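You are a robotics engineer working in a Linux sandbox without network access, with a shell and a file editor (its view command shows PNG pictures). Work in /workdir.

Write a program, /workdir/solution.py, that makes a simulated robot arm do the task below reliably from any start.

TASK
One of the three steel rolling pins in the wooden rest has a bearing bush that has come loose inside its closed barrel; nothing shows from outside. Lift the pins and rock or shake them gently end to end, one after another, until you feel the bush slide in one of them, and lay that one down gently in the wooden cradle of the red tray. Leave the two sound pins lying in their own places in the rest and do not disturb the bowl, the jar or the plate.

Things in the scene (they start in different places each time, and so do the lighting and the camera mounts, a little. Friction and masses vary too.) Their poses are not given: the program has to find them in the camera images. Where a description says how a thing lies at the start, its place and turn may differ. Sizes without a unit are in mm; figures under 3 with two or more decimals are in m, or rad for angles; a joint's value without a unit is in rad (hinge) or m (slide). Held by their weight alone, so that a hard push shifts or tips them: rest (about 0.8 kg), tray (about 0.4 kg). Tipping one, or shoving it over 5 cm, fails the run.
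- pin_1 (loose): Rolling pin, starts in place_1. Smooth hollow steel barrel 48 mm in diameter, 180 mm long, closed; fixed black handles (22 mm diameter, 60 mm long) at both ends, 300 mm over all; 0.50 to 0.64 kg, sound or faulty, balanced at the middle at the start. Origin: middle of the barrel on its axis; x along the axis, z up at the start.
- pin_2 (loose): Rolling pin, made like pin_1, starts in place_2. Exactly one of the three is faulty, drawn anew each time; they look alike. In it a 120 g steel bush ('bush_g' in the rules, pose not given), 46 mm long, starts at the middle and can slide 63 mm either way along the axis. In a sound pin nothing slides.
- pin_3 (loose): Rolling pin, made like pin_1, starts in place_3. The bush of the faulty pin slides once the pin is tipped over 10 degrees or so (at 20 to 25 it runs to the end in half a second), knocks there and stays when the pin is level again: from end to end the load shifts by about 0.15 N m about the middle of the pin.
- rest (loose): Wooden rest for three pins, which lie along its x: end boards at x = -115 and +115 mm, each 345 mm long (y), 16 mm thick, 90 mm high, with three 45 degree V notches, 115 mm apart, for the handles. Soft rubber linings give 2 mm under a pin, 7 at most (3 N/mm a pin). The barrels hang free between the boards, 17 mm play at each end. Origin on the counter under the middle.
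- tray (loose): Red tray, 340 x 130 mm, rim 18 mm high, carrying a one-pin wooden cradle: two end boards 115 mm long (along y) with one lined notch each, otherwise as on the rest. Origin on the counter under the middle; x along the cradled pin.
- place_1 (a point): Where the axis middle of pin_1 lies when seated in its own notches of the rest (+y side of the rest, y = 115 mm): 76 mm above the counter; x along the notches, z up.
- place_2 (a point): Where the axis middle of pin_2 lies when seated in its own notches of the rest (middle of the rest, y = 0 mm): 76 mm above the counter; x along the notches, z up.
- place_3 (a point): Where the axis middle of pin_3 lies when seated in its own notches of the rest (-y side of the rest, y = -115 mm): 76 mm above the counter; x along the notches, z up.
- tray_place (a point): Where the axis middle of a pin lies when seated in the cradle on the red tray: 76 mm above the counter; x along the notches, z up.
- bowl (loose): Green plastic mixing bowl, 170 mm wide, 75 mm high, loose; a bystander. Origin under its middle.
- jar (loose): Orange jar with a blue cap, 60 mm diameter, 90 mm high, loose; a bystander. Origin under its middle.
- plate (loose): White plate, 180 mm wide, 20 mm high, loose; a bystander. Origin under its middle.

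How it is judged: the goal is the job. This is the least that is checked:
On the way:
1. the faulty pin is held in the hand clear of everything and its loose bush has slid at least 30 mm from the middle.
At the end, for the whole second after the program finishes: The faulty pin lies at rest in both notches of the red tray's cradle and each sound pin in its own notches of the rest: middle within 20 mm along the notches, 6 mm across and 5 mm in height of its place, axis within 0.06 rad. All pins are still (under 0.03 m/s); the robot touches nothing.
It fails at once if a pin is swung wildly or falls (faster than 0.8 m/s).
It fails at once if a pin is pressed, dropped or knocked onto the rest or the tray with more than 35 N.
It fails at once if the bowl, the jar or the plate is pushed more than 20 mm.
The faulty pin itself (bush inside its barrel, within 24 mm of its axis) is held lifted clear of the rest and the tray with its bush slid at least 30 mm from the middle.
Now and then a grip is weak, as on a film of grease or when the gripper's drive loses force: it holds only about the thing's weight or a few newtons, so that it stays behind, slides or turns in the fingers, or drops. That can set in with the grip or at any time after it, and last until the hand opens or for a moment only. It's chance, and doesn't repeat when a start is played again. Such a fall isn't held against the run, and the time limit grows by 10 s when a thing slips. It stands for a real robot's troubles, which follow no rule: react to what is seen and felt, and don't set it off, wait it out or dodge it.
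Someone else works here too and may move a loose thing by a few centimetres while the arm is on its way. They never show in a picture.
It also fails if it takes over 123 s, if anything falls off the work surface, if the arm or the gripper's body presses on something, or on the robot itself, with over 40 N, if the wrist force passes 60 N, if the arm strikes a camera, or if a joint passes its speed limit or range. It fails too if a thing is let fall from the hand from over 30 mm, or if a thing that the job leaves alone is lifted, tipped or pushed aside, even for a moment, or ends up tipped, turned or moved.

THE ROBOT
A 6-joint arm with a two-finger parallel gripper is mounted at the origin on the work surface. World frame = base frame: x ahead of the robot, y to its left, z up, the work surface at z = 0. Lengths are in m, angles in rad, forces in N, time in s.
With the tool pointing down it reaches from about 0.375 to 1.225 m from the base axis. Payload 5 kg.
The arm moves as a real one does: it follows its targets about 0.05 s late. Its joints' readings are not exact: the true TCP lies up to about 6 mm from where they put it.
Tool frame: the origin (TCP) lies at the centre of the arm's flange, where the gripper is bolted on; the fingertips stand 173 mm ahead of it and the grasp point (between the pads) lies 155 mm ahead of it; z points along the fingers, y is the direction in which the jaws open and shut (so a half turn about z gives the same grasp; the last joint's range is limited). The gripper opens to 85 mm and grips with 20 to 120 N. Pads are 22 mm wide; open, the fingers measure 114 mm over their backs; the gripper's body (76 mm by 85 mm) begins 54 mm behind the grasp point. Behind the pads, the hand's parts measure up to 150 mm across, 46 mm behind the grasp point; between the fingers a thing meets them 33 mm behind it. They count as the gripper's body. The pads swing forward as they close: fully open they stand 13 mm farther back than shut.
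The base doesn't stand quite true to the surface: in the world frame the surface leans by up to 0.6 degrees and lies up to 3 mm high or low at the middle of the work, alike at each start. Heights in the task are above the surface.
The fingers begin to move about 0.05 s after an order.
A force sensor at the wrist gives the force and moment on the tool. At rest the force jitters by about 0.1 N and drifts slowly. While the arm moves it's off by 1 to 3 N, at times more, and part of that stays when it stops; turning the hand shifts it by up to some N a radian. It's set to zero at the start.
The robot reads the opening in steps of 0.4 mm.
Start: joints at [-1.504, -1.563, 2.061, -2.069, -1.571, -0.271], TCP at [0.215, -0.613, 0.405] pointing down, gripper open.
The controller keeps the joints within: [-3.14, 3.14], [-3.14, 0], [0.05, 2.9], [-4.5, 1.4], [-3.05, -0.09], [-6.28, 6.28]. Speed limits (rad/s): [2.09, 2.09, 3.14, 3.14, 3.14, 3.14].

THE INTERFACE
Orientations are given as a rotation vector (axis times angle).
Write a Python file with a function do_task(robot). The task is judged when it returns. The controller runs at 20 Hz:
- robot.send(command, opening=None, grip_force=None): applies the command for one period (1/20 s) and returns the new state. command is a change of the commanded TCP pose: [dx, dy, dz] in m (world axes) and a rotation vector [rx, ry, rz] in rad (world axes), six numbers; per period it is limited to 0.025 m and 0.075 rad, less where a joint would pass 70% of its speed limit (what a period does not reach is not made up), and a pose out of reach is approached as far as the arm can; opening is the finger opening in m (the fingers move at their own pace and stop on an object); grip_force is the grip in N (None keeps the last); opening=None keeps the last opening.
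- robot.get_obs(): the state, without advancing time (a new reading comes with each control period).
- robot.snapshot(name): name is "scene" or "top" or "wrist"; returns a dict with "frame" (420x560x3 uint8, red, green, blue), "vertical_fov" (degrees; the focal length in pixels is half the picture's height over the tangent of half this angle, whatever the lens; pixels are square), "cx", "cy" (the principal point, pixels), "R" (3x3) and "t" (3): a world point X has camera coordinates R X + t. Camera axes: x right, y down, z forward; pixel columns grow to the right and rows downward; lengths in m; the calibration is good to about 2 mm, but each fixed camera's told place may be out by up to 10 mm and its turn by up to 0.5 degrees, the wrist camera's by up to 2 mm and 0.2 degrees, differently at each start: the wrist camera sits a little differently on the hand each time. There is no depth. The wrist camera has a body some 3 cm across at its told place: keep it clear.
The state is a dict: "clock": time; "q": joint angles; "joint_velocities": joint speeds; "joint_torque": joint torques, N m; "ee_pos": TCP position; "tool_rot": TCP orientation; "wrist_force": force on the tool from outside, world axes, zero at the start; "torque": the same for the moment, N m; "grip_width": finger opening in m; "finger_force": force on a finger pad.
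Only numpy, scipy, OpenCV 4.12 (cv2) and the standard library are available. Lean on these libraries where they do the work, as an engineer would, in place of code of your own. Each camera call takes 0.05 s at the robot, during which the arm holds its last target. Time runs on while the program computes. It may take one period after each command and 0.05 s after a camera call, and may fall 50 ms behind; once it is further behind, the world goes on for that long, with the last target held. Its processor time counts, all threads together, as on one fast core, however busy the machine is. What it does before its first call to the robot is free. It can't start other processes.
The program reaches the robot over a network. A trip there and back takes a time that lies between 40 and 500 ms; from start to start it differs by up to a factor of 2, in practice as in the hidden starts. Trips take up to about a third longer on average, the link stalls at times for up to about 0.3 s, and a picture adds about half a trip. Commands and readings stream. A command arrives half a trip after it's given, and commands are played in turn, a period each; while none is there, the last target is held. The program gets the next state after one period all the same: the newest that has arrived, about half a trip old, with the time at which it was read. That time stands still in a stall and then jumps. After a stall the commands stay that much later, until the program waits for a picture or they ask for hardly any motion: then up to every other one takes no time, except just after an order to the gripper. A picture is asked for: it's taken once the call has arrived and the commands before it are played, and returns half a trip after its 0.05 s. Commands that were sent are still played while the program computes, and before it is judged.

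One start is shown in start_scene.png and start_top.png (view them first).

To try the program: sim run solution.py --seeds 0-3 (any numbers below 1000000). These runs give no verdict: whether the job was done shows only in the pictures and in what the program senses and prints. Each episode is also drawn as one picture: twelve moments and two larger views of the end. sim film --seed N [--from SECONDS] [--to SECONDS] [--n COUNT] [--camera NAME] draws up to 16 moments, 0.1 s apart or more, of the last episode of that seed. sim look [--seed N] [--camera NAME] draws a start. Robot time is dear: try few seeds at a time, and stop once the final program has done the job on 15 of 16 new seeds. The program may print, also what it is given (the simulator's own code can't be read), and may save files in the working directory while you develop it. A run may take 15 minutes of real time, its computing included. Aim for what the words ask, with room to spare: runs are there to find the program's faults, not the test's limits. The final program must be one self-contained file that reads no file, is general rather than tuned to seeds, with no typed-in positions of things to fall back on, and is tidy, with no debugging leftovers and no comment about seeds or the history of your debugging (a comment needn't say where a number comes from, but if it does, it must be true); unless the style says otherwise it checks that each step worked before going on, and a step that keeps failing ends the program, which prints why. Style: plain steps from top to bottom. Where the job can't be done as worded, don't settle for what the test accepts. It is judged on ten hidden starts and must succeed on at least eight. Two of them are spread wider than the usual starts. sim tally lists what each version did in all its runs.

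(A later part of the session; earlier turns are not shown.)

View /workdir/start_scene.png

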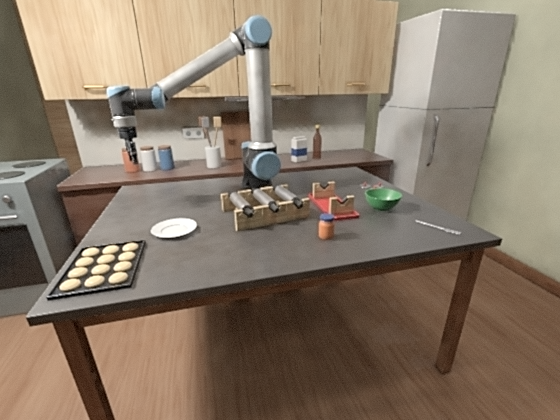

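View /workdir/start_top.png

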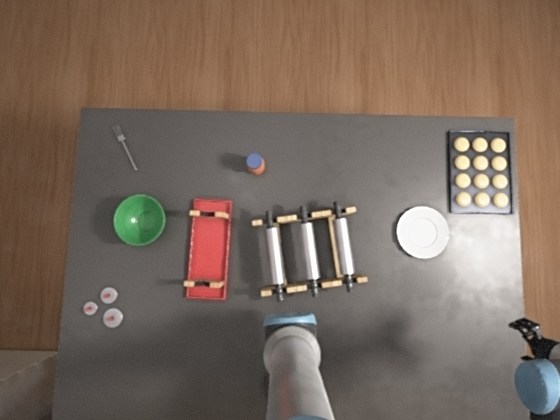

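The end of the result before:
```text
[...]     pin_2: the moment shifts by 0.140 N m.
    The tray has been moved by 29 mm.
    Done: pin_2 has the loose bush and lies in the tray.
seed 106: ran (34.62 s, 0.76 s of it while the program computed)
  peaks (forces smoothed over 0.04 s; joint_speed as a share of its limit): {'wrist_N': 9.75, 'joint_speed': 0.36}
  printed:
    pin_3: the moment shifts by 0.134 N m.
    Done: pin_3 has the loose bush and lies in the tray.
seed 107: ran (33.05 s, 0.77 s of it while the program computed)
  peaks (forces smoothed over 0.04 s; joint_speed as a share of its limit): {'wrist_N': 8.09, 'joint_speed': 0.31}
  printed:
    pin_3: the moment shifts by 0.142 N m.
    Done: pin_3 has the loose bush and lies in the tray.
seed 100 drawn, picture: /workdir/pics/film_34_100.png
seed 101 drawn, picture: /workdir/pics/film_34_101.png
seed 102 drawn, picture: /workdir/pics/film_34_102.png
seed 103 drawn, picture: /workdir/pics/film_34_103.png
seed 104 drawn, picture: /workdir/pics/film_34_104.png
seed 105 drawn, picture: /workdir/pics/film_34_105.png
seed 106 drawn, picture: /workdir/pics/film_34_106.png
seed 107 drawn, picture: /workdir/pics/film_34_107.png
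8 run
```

```bash
cd /workdir; sim run solution.py --seeds 108-115; python3 - <<'E'
import cv2,numpy as np,glob
I=[]
for s in range(100,116):
    im=cv2.imread(sorted(glob.glob(f'pics/film_*_{s}.png'))[-1])[675:];c=cv2.resize(im[110:360,680:1130],None,fx=1.2,fy=1.2,interpolation=cv2.INTER_CUBIC)
    w=cv2.resize(im[:,:600],(400,300));x=np.hstack([c,w]);cv2.putText(x,str(s),(5,25),0,.8,(0,255,255),2);I.append(x)
for k in(0,1):cv2.imwrite(f'end{k}.png',np.vstack([np.hstack(I[i:i+2]) for i in range(8*k,8*k+8,2)]))
E
```

View /workdir/end0.png

View /workdir/end1.png

```text
seed 108: ran (32.18 s, 0.76 s of it while the program computed)
  peaks (forces smoothed over 0.04 s; joint_speed as a share of its limit): {'wrist_N': 9.34, 'joint_speed': 0.31}; upsets: ['tray was moved 27 mm at 18.7 s']
  printed:
    pin_3: the moment shifts by 0.137 N m.
    Done: pin_3 has the loose bush and lies in the tray.
seed 109: ran (80.54 s, 2.37 s of it while the program computed)
  peaks (forces smoothed over 0.04 s; joint_speed as a share of its limit): {'wrist_N': 9.89, 'joint_speed': 0.35}
  printed:
    pin_3: the moment shifts by -0.006 N m.
    pin_2: the moment shifts by -0.001 N m.
    pin_1: the moment shifts by 0.143 N m.
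    Done: pin_1 has the loose bush and lies in the tray.
seed 110: ran (33.4 s, 0.76 s of it while the program computed)
  peaks (forces smoothed over 0.04 s; joint_speed as a share of its limit): {'wrist_N': 8.0, 'joint_speed': 0.37}
  printed:
    pin_3: the moment shifts by 0.155 N m.
    Done: pin_3 has the loose bush and lies in the tray.
seed 111: ran (78.47 s, 1.15 s of it while the program computed)
  peaks (forces smoothed over 0.04 s; joint_speed as a share of its limit): {'wrist_N': 8.38, 'joint_speed': 0.31}
  printed:
    pin_3: the pin slipped out of the fingers.
    pin_3: the moment shifts by 0.004 N m.
    pin_2: the moment shifts by -0.005 N m.
    pin_1: the moment shifts by 0.142 N m.
    Done: pin_1 has the loose bush and lies in the tray.
seed 112: ran (72.06 s, 0.97 s of it while the program computed)
  peaks (forces smoothed over 0.04 s; joint_speed as a share of its limit): {'wrist_N': 9.17, 'joint_speed': 0.39}
  printed:
    pin_3: the moment shifts by -0.007 N m.
    pin_2: the moment shifts by 0.012 N m.
    pin_1: the moment shifts by 0.141 N m.
    Done: pin_1 has the loose bush and lies in the tray.
seed 113: ran (55.4 s, 0.88 s of it while the program computed)
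  peaks (forces smoothed over 0.04 s; joint_speed as a share of its limit): {'wrist_N': 9.0, 'joint_speed': 0.34}
  printed:
    pin_3: the moment shifts by 0.004 N m.
    pin_2: the moment shifts by 0.145 N m.
    Done: pin_2 has the loose bush and lies in the tray.
seed 114: ran (50.74 s, 0.87 s of it while the program computed)
  peaks (forces smoothed over 0.04 s; joint_speed as a share of its limit): {'wrist_N': 8.33, 'joint_speed': 0.36}
  printed:
    pin_3: the moment shifts by 0.008 N m.
    pin_2: the moment shifts by 0.127 N m.
    Done: pin_2 has the loose bush and lies in the tray.
seed 115: ran (33.18 s, 0.74 s of it while the program computed)
  peaks (forces smoothed over 0.04 s; joint_speed as a share of its limit): {'wrist_N': 7.74, 'joint_speed': 0.28}
  printed:
    pin_3: the moment shifts by 0.151 N m.
    Done: pin_3 has the loose bush and lies in the tray.
seed 108 drawn, picture: /workdir/pics/film_42_108.png
seed 109 drawn, picture: /workdir/pics/film_42_109.png
seed 110 drawn, picture: /workdir/pics/film_42_110.png
seed 111 drawn, picture: /workdir/pics/film_42_111.png
seed 112 drawn, picture: /workdir/pics/film_42_112.png
seed 113 drawn, picture: /workdir/pics/film_42_113.png
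seed 114 drawn, picture: /workdir/pics/film_42_114.png
seed 115 drawn, picture: /workdir/pics/film_42_115.png
8 run
```

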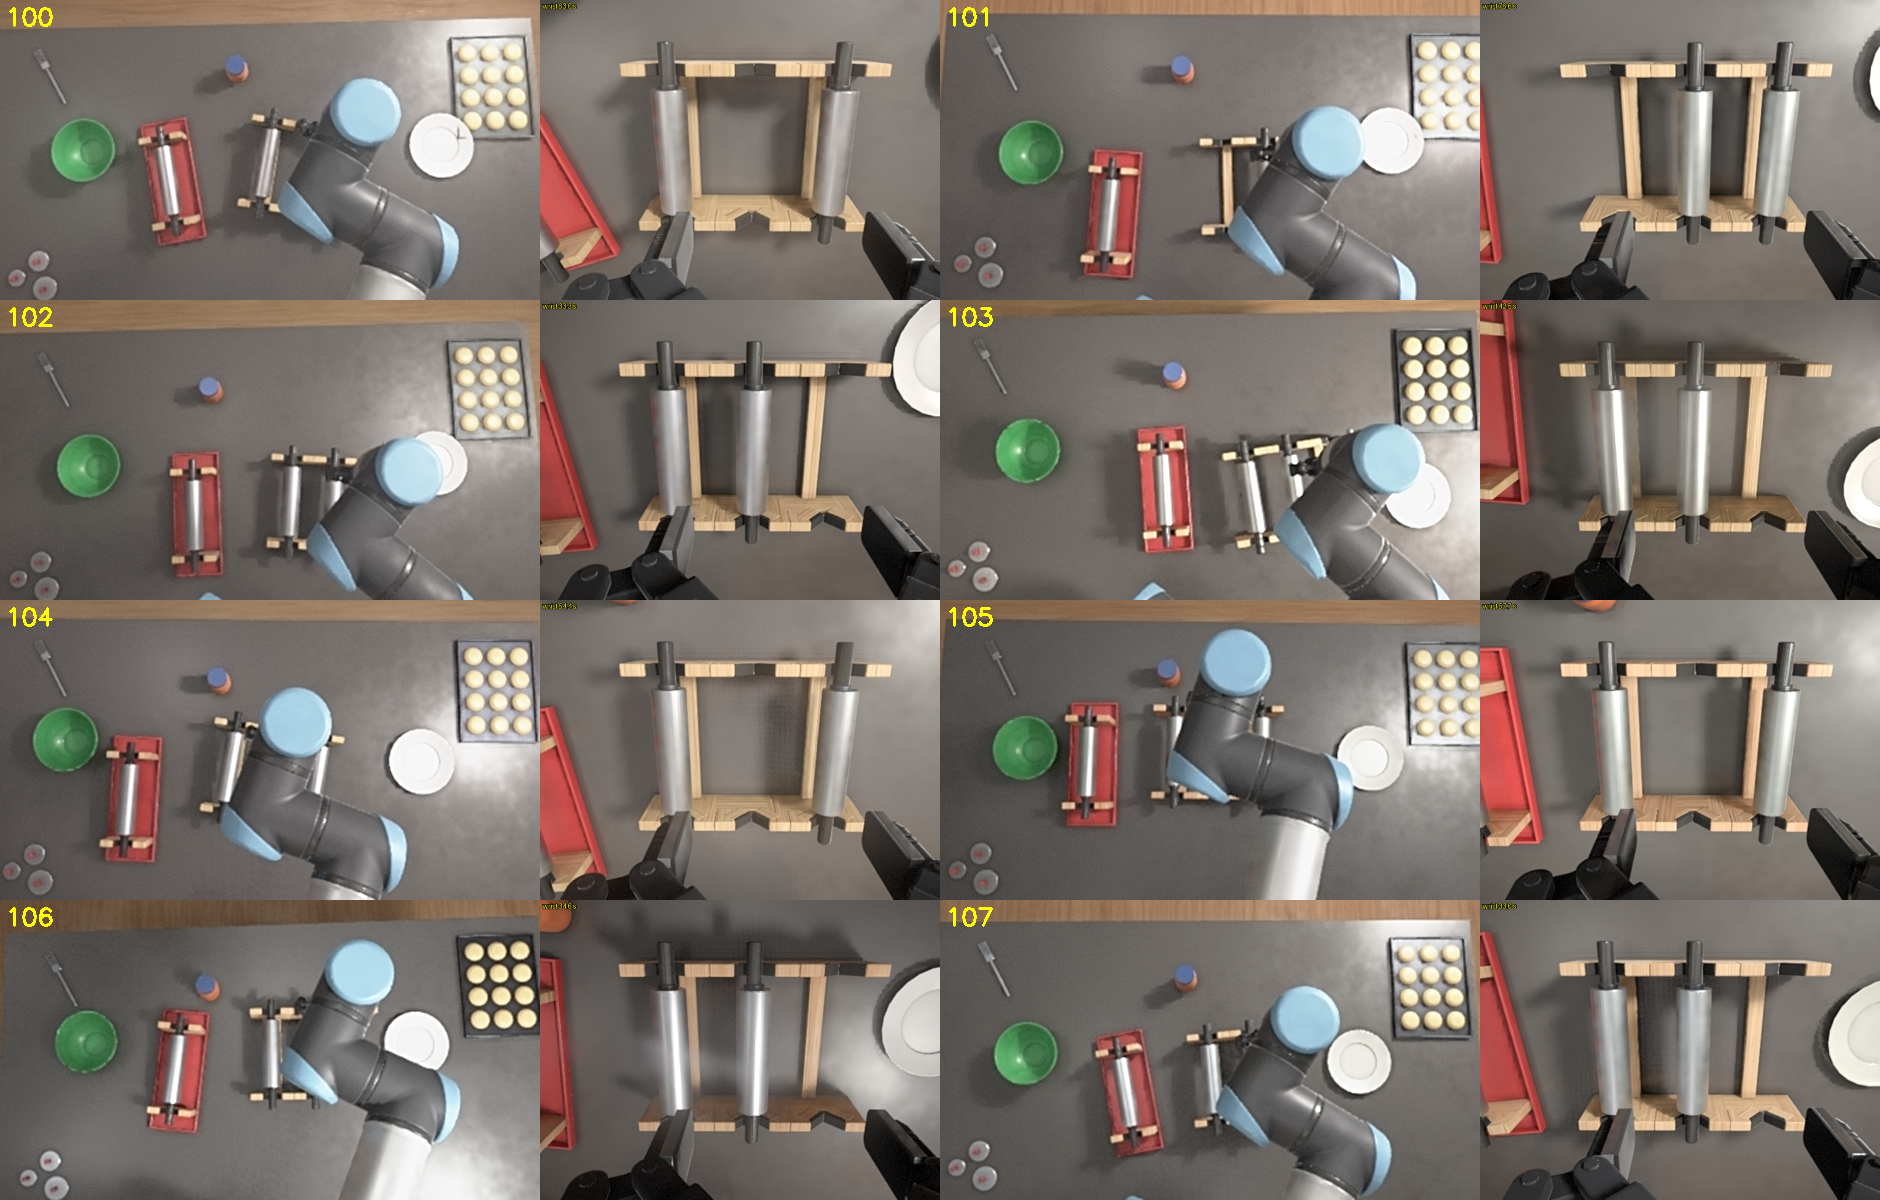

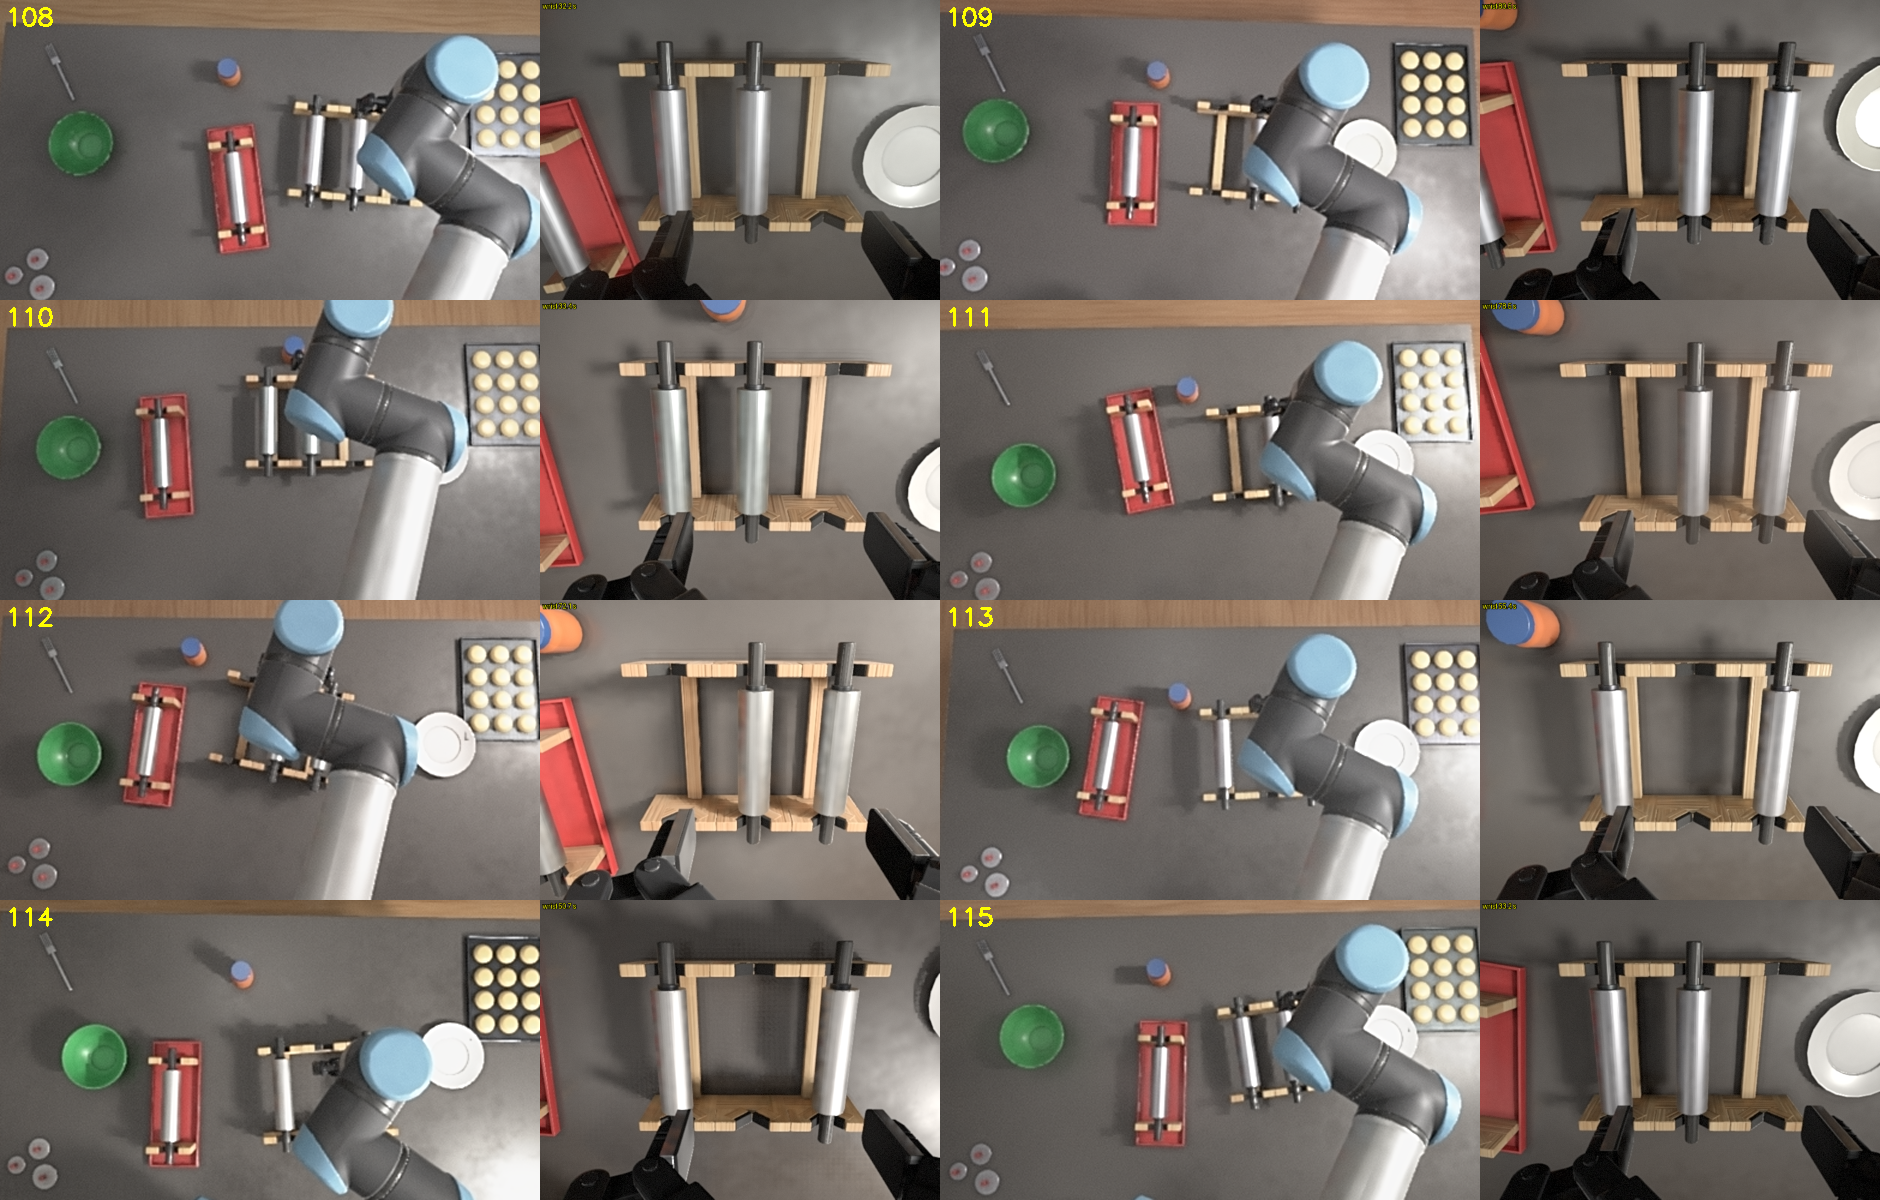

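```bash
cd /workdir; a=$(sim film --seed 100 --from 7 --to 14.5 --n 16 --camera wrist | awk '{print $NF}'); b=$(sim film --seed 111 --from 7 --to 14.5 --n 16 --camera wrist| awk '{print $NF}'); c=$(sim film --seed 109 --from 4 --to 79 --n 16 --camera wrist| awk '{print $NF}'); python3 -c "
import cv2,numpy as np,sys
I=[cv2.imread(f) for f in '$a $b $c'.split()];I=[cv2.resize(i,(1000,750)) for i in I];cv2.imwrite('m.png',np.vstack([np.hstack(I[:2]),np.hstack([I[2],0*I[2]])]))"; sim tally | tail -30; grep -nE "seed|open\(\"|pickle" solution.py
```

View /workdir/m.png

```text
versions 1-4: 10 runs
version 5, x.py: 6 runs, on seeds 3-8; peak wrist force 10 N, highest fall 5 mm, largest shift of a thing to be left alone 3 mm
version 6, x_tilt.py: 1 runs, on seeds 4; peak wrist force 7 N, highest fall 49 mm, largest shift of a thing to be left alone 1 mm
version 7, x_transit.py: 1 runs, on seeds 2; peak wrist force 9 N, highest fall 51 mm, largest shift of a thing to be left alone 2 mm
version 8, x_transit.py: 1 runs, on seeds 2; peak wrist force 9 N, highest fall 55 mm, largest shift of a thing to be left alone 2 mm
version 9, x_early.py: 1 runs, on seeds 4; peak wrist force 8 N, highest fall 43 mm, largest shift of a thing to be left alone 1 mm
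version 10, x_stay.py: 1 runs, on seeds 4; peak wrist force 8 N, highest fall 5 mm, largest shift of a thing to be left alone 2 mm
version 11, x_transit.py: 1 runs, on seeds 2; peak wrist force 9 N, highest fall 54 mm, largest shift of a thing to be left alone 2 mm
version 12, x_tray.py: 1 runs, on seeds 4; peak wrist force 12 N, highest fall 85 mm, largest shift of a thing to be left alone 2 mm
version 13, x_slide.py: 1 runs, on seeds 4; peak wrist force 8 N, highest fall 6 mm, largest shift of a thing to be left alone 1 mm
version 14, x_hover.py: 1 runs, on seeds 6; peak wrist force 9 N, highest fall 58 mm, largest shift of a thing to be left alone 22 mm
version 15, x_slide.py: 1 runs, on seeds 4; peak wrist force 10 N, highest fall 3 mm, largest shift of a thing to be left alone 1 mm
version 16, solution.py as it stands: 16 runs, on seeds 100-115; peak wrist force 10 N, highest fall 5 mm, largest shift of a thing to be left alone 5 mm
```

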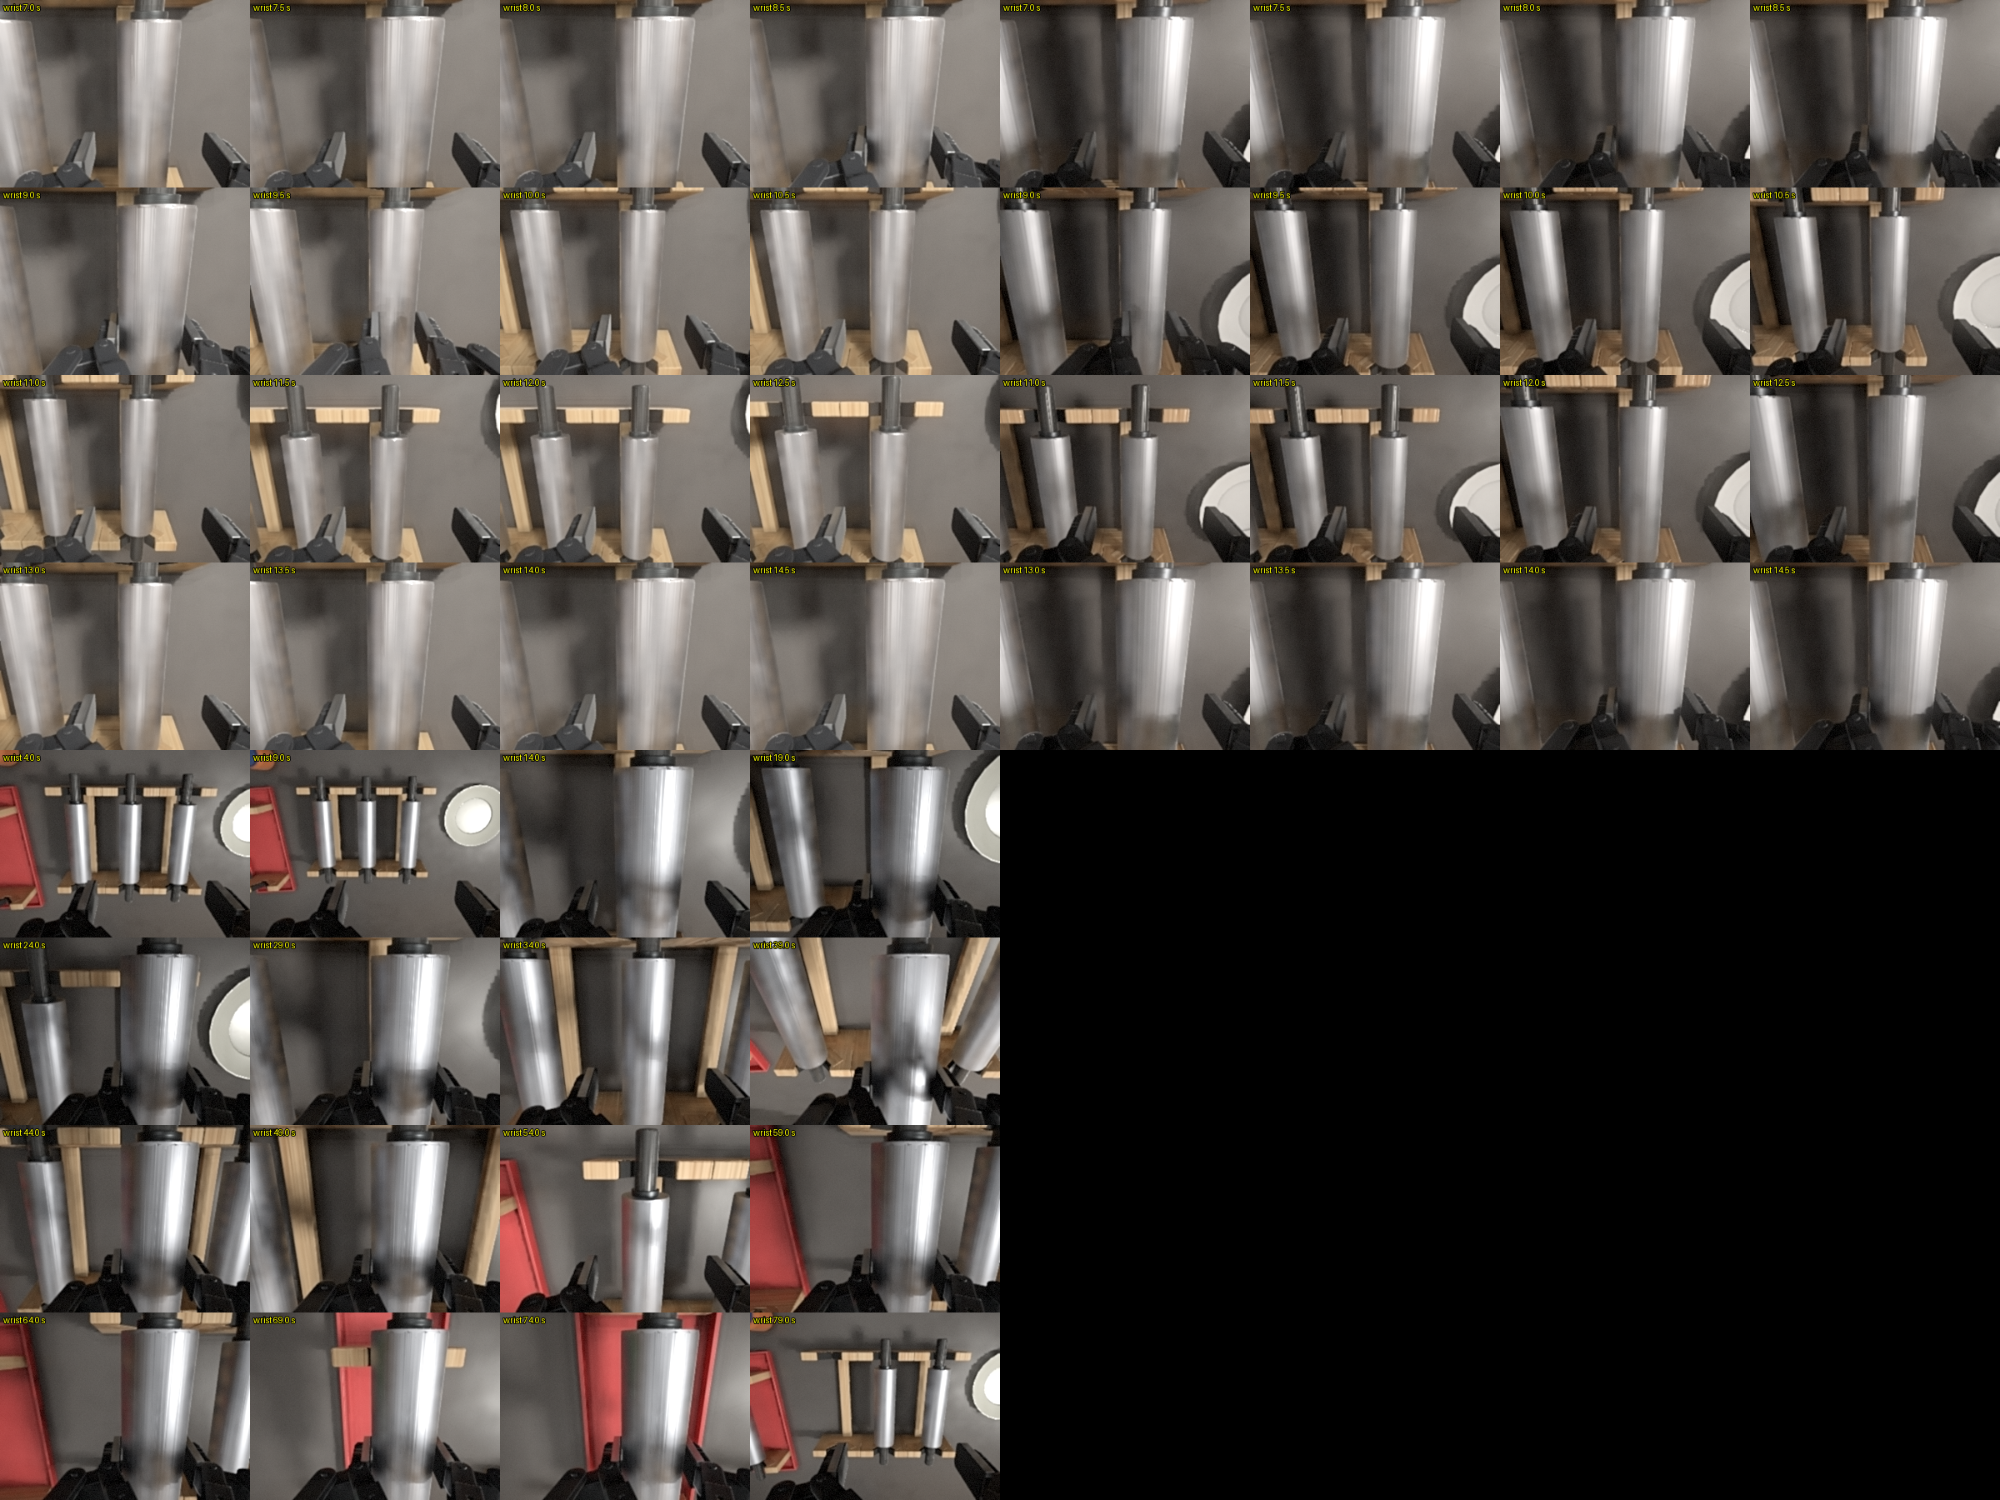

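```bash
cd /workdir; a=$(sim film --seed 6 --from 16 --to 38.5 --n 16 --camera scene | awk '{print $NF}'); python3 -c "
import cv2,numpy as np,pickle
S,l=pickle.load(open('d/r_hover.pk','rb'))
e=cv2.resize(cv2.imread('pics/film_25_6.png')[675:,600:],(560,420))
r=np.hstack([S[0]['frame'][...,::-1],e,S[5]['frame'][...,::-1]]);f=cv2.imread('$a');f=cv2.resize(f,(1680,int(1680*f.shape[0]/f.shape[1])))
cv2.imwrite('m.png',np.vstack([r,f]))"
```

View /workdir/m.png

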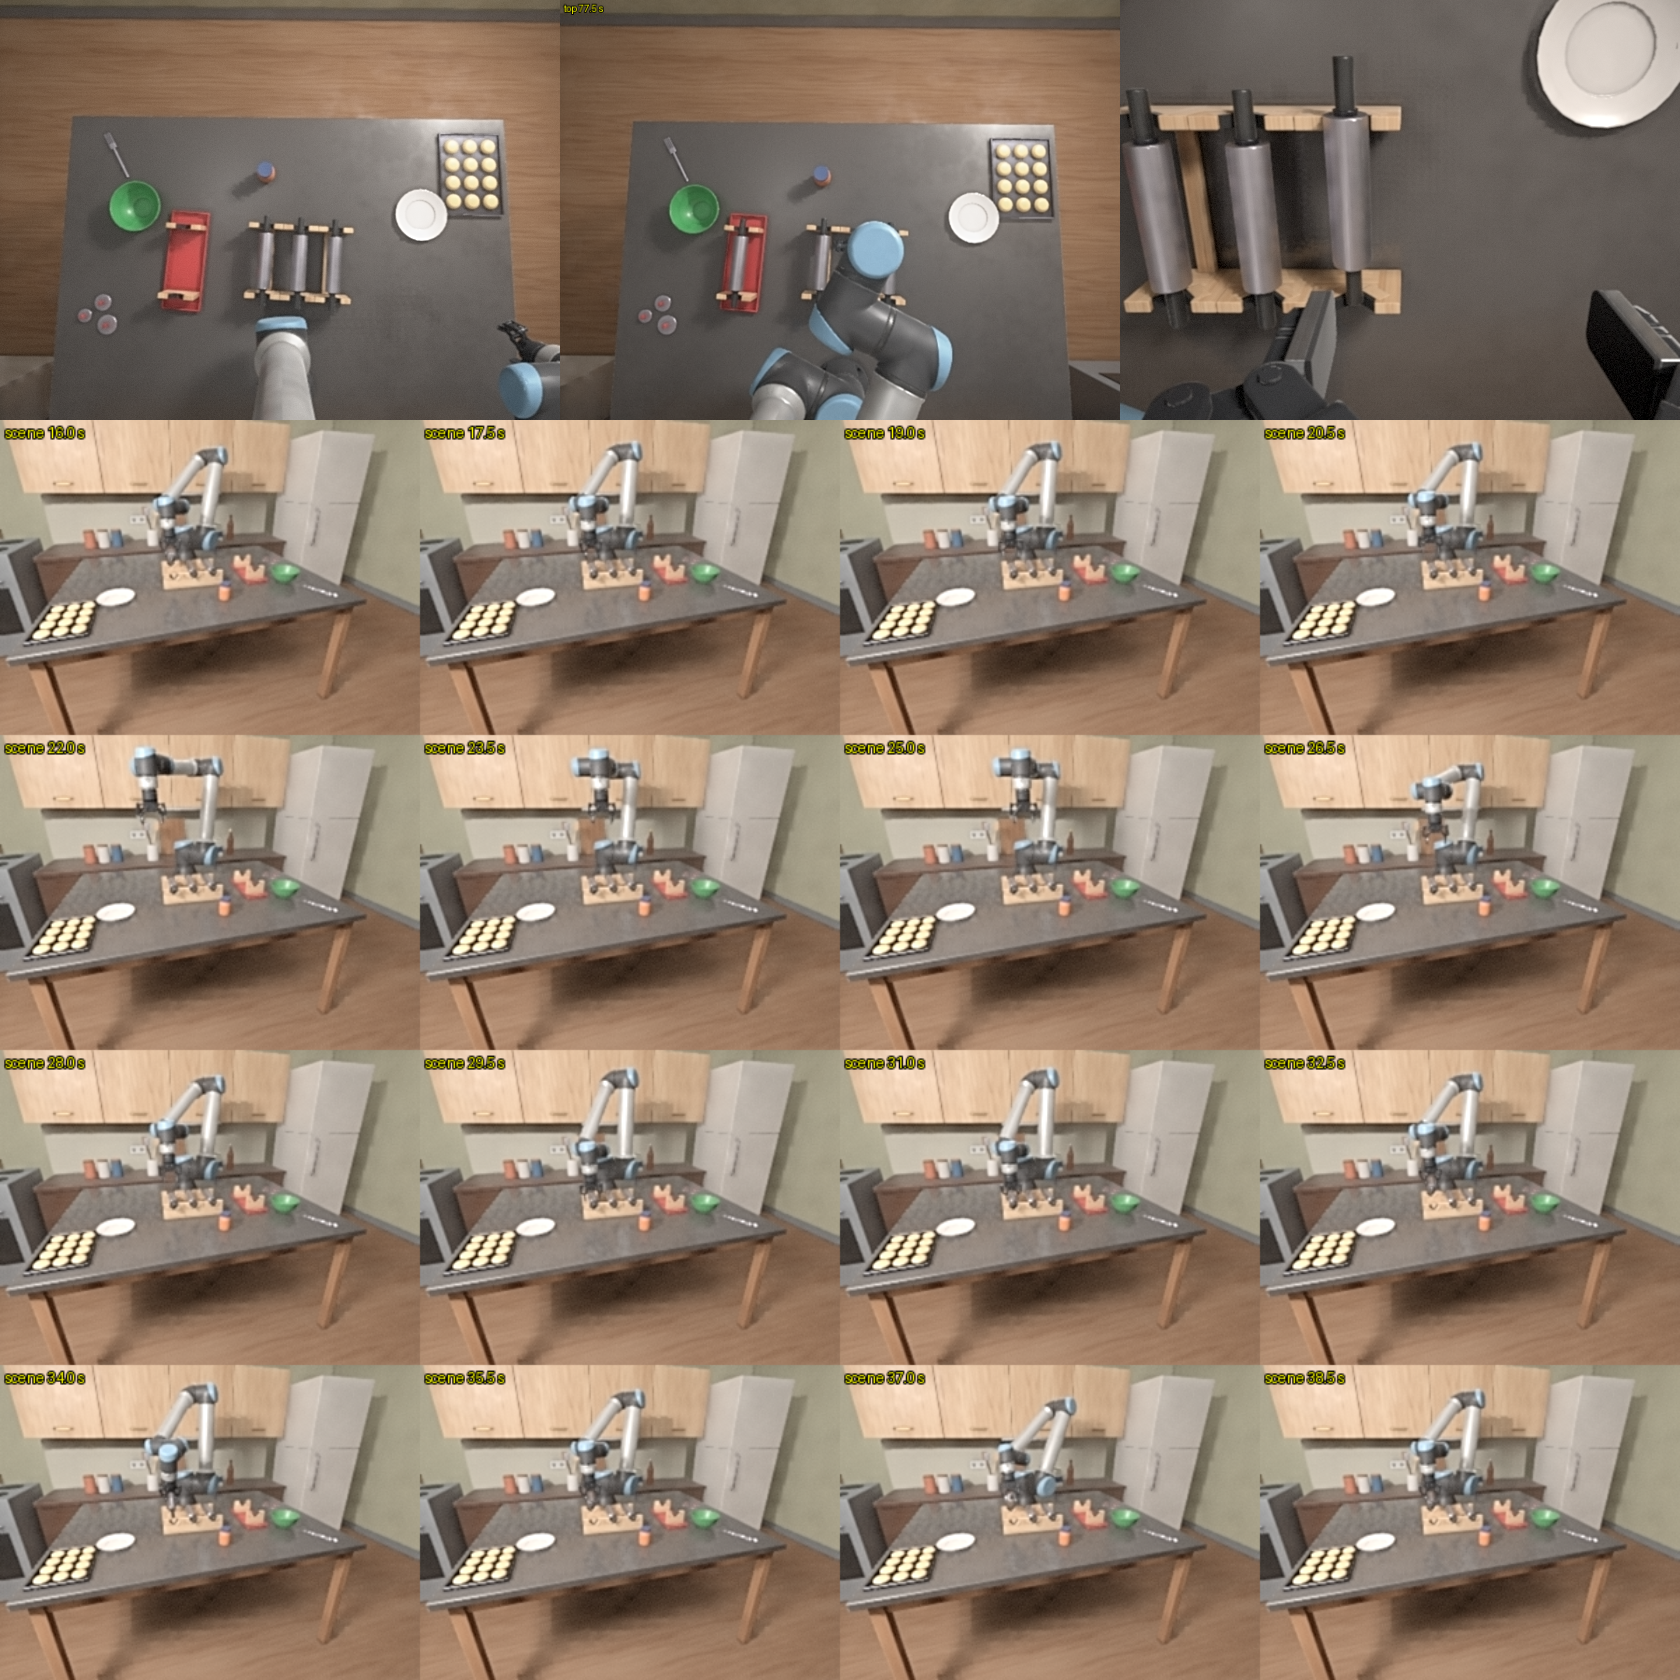

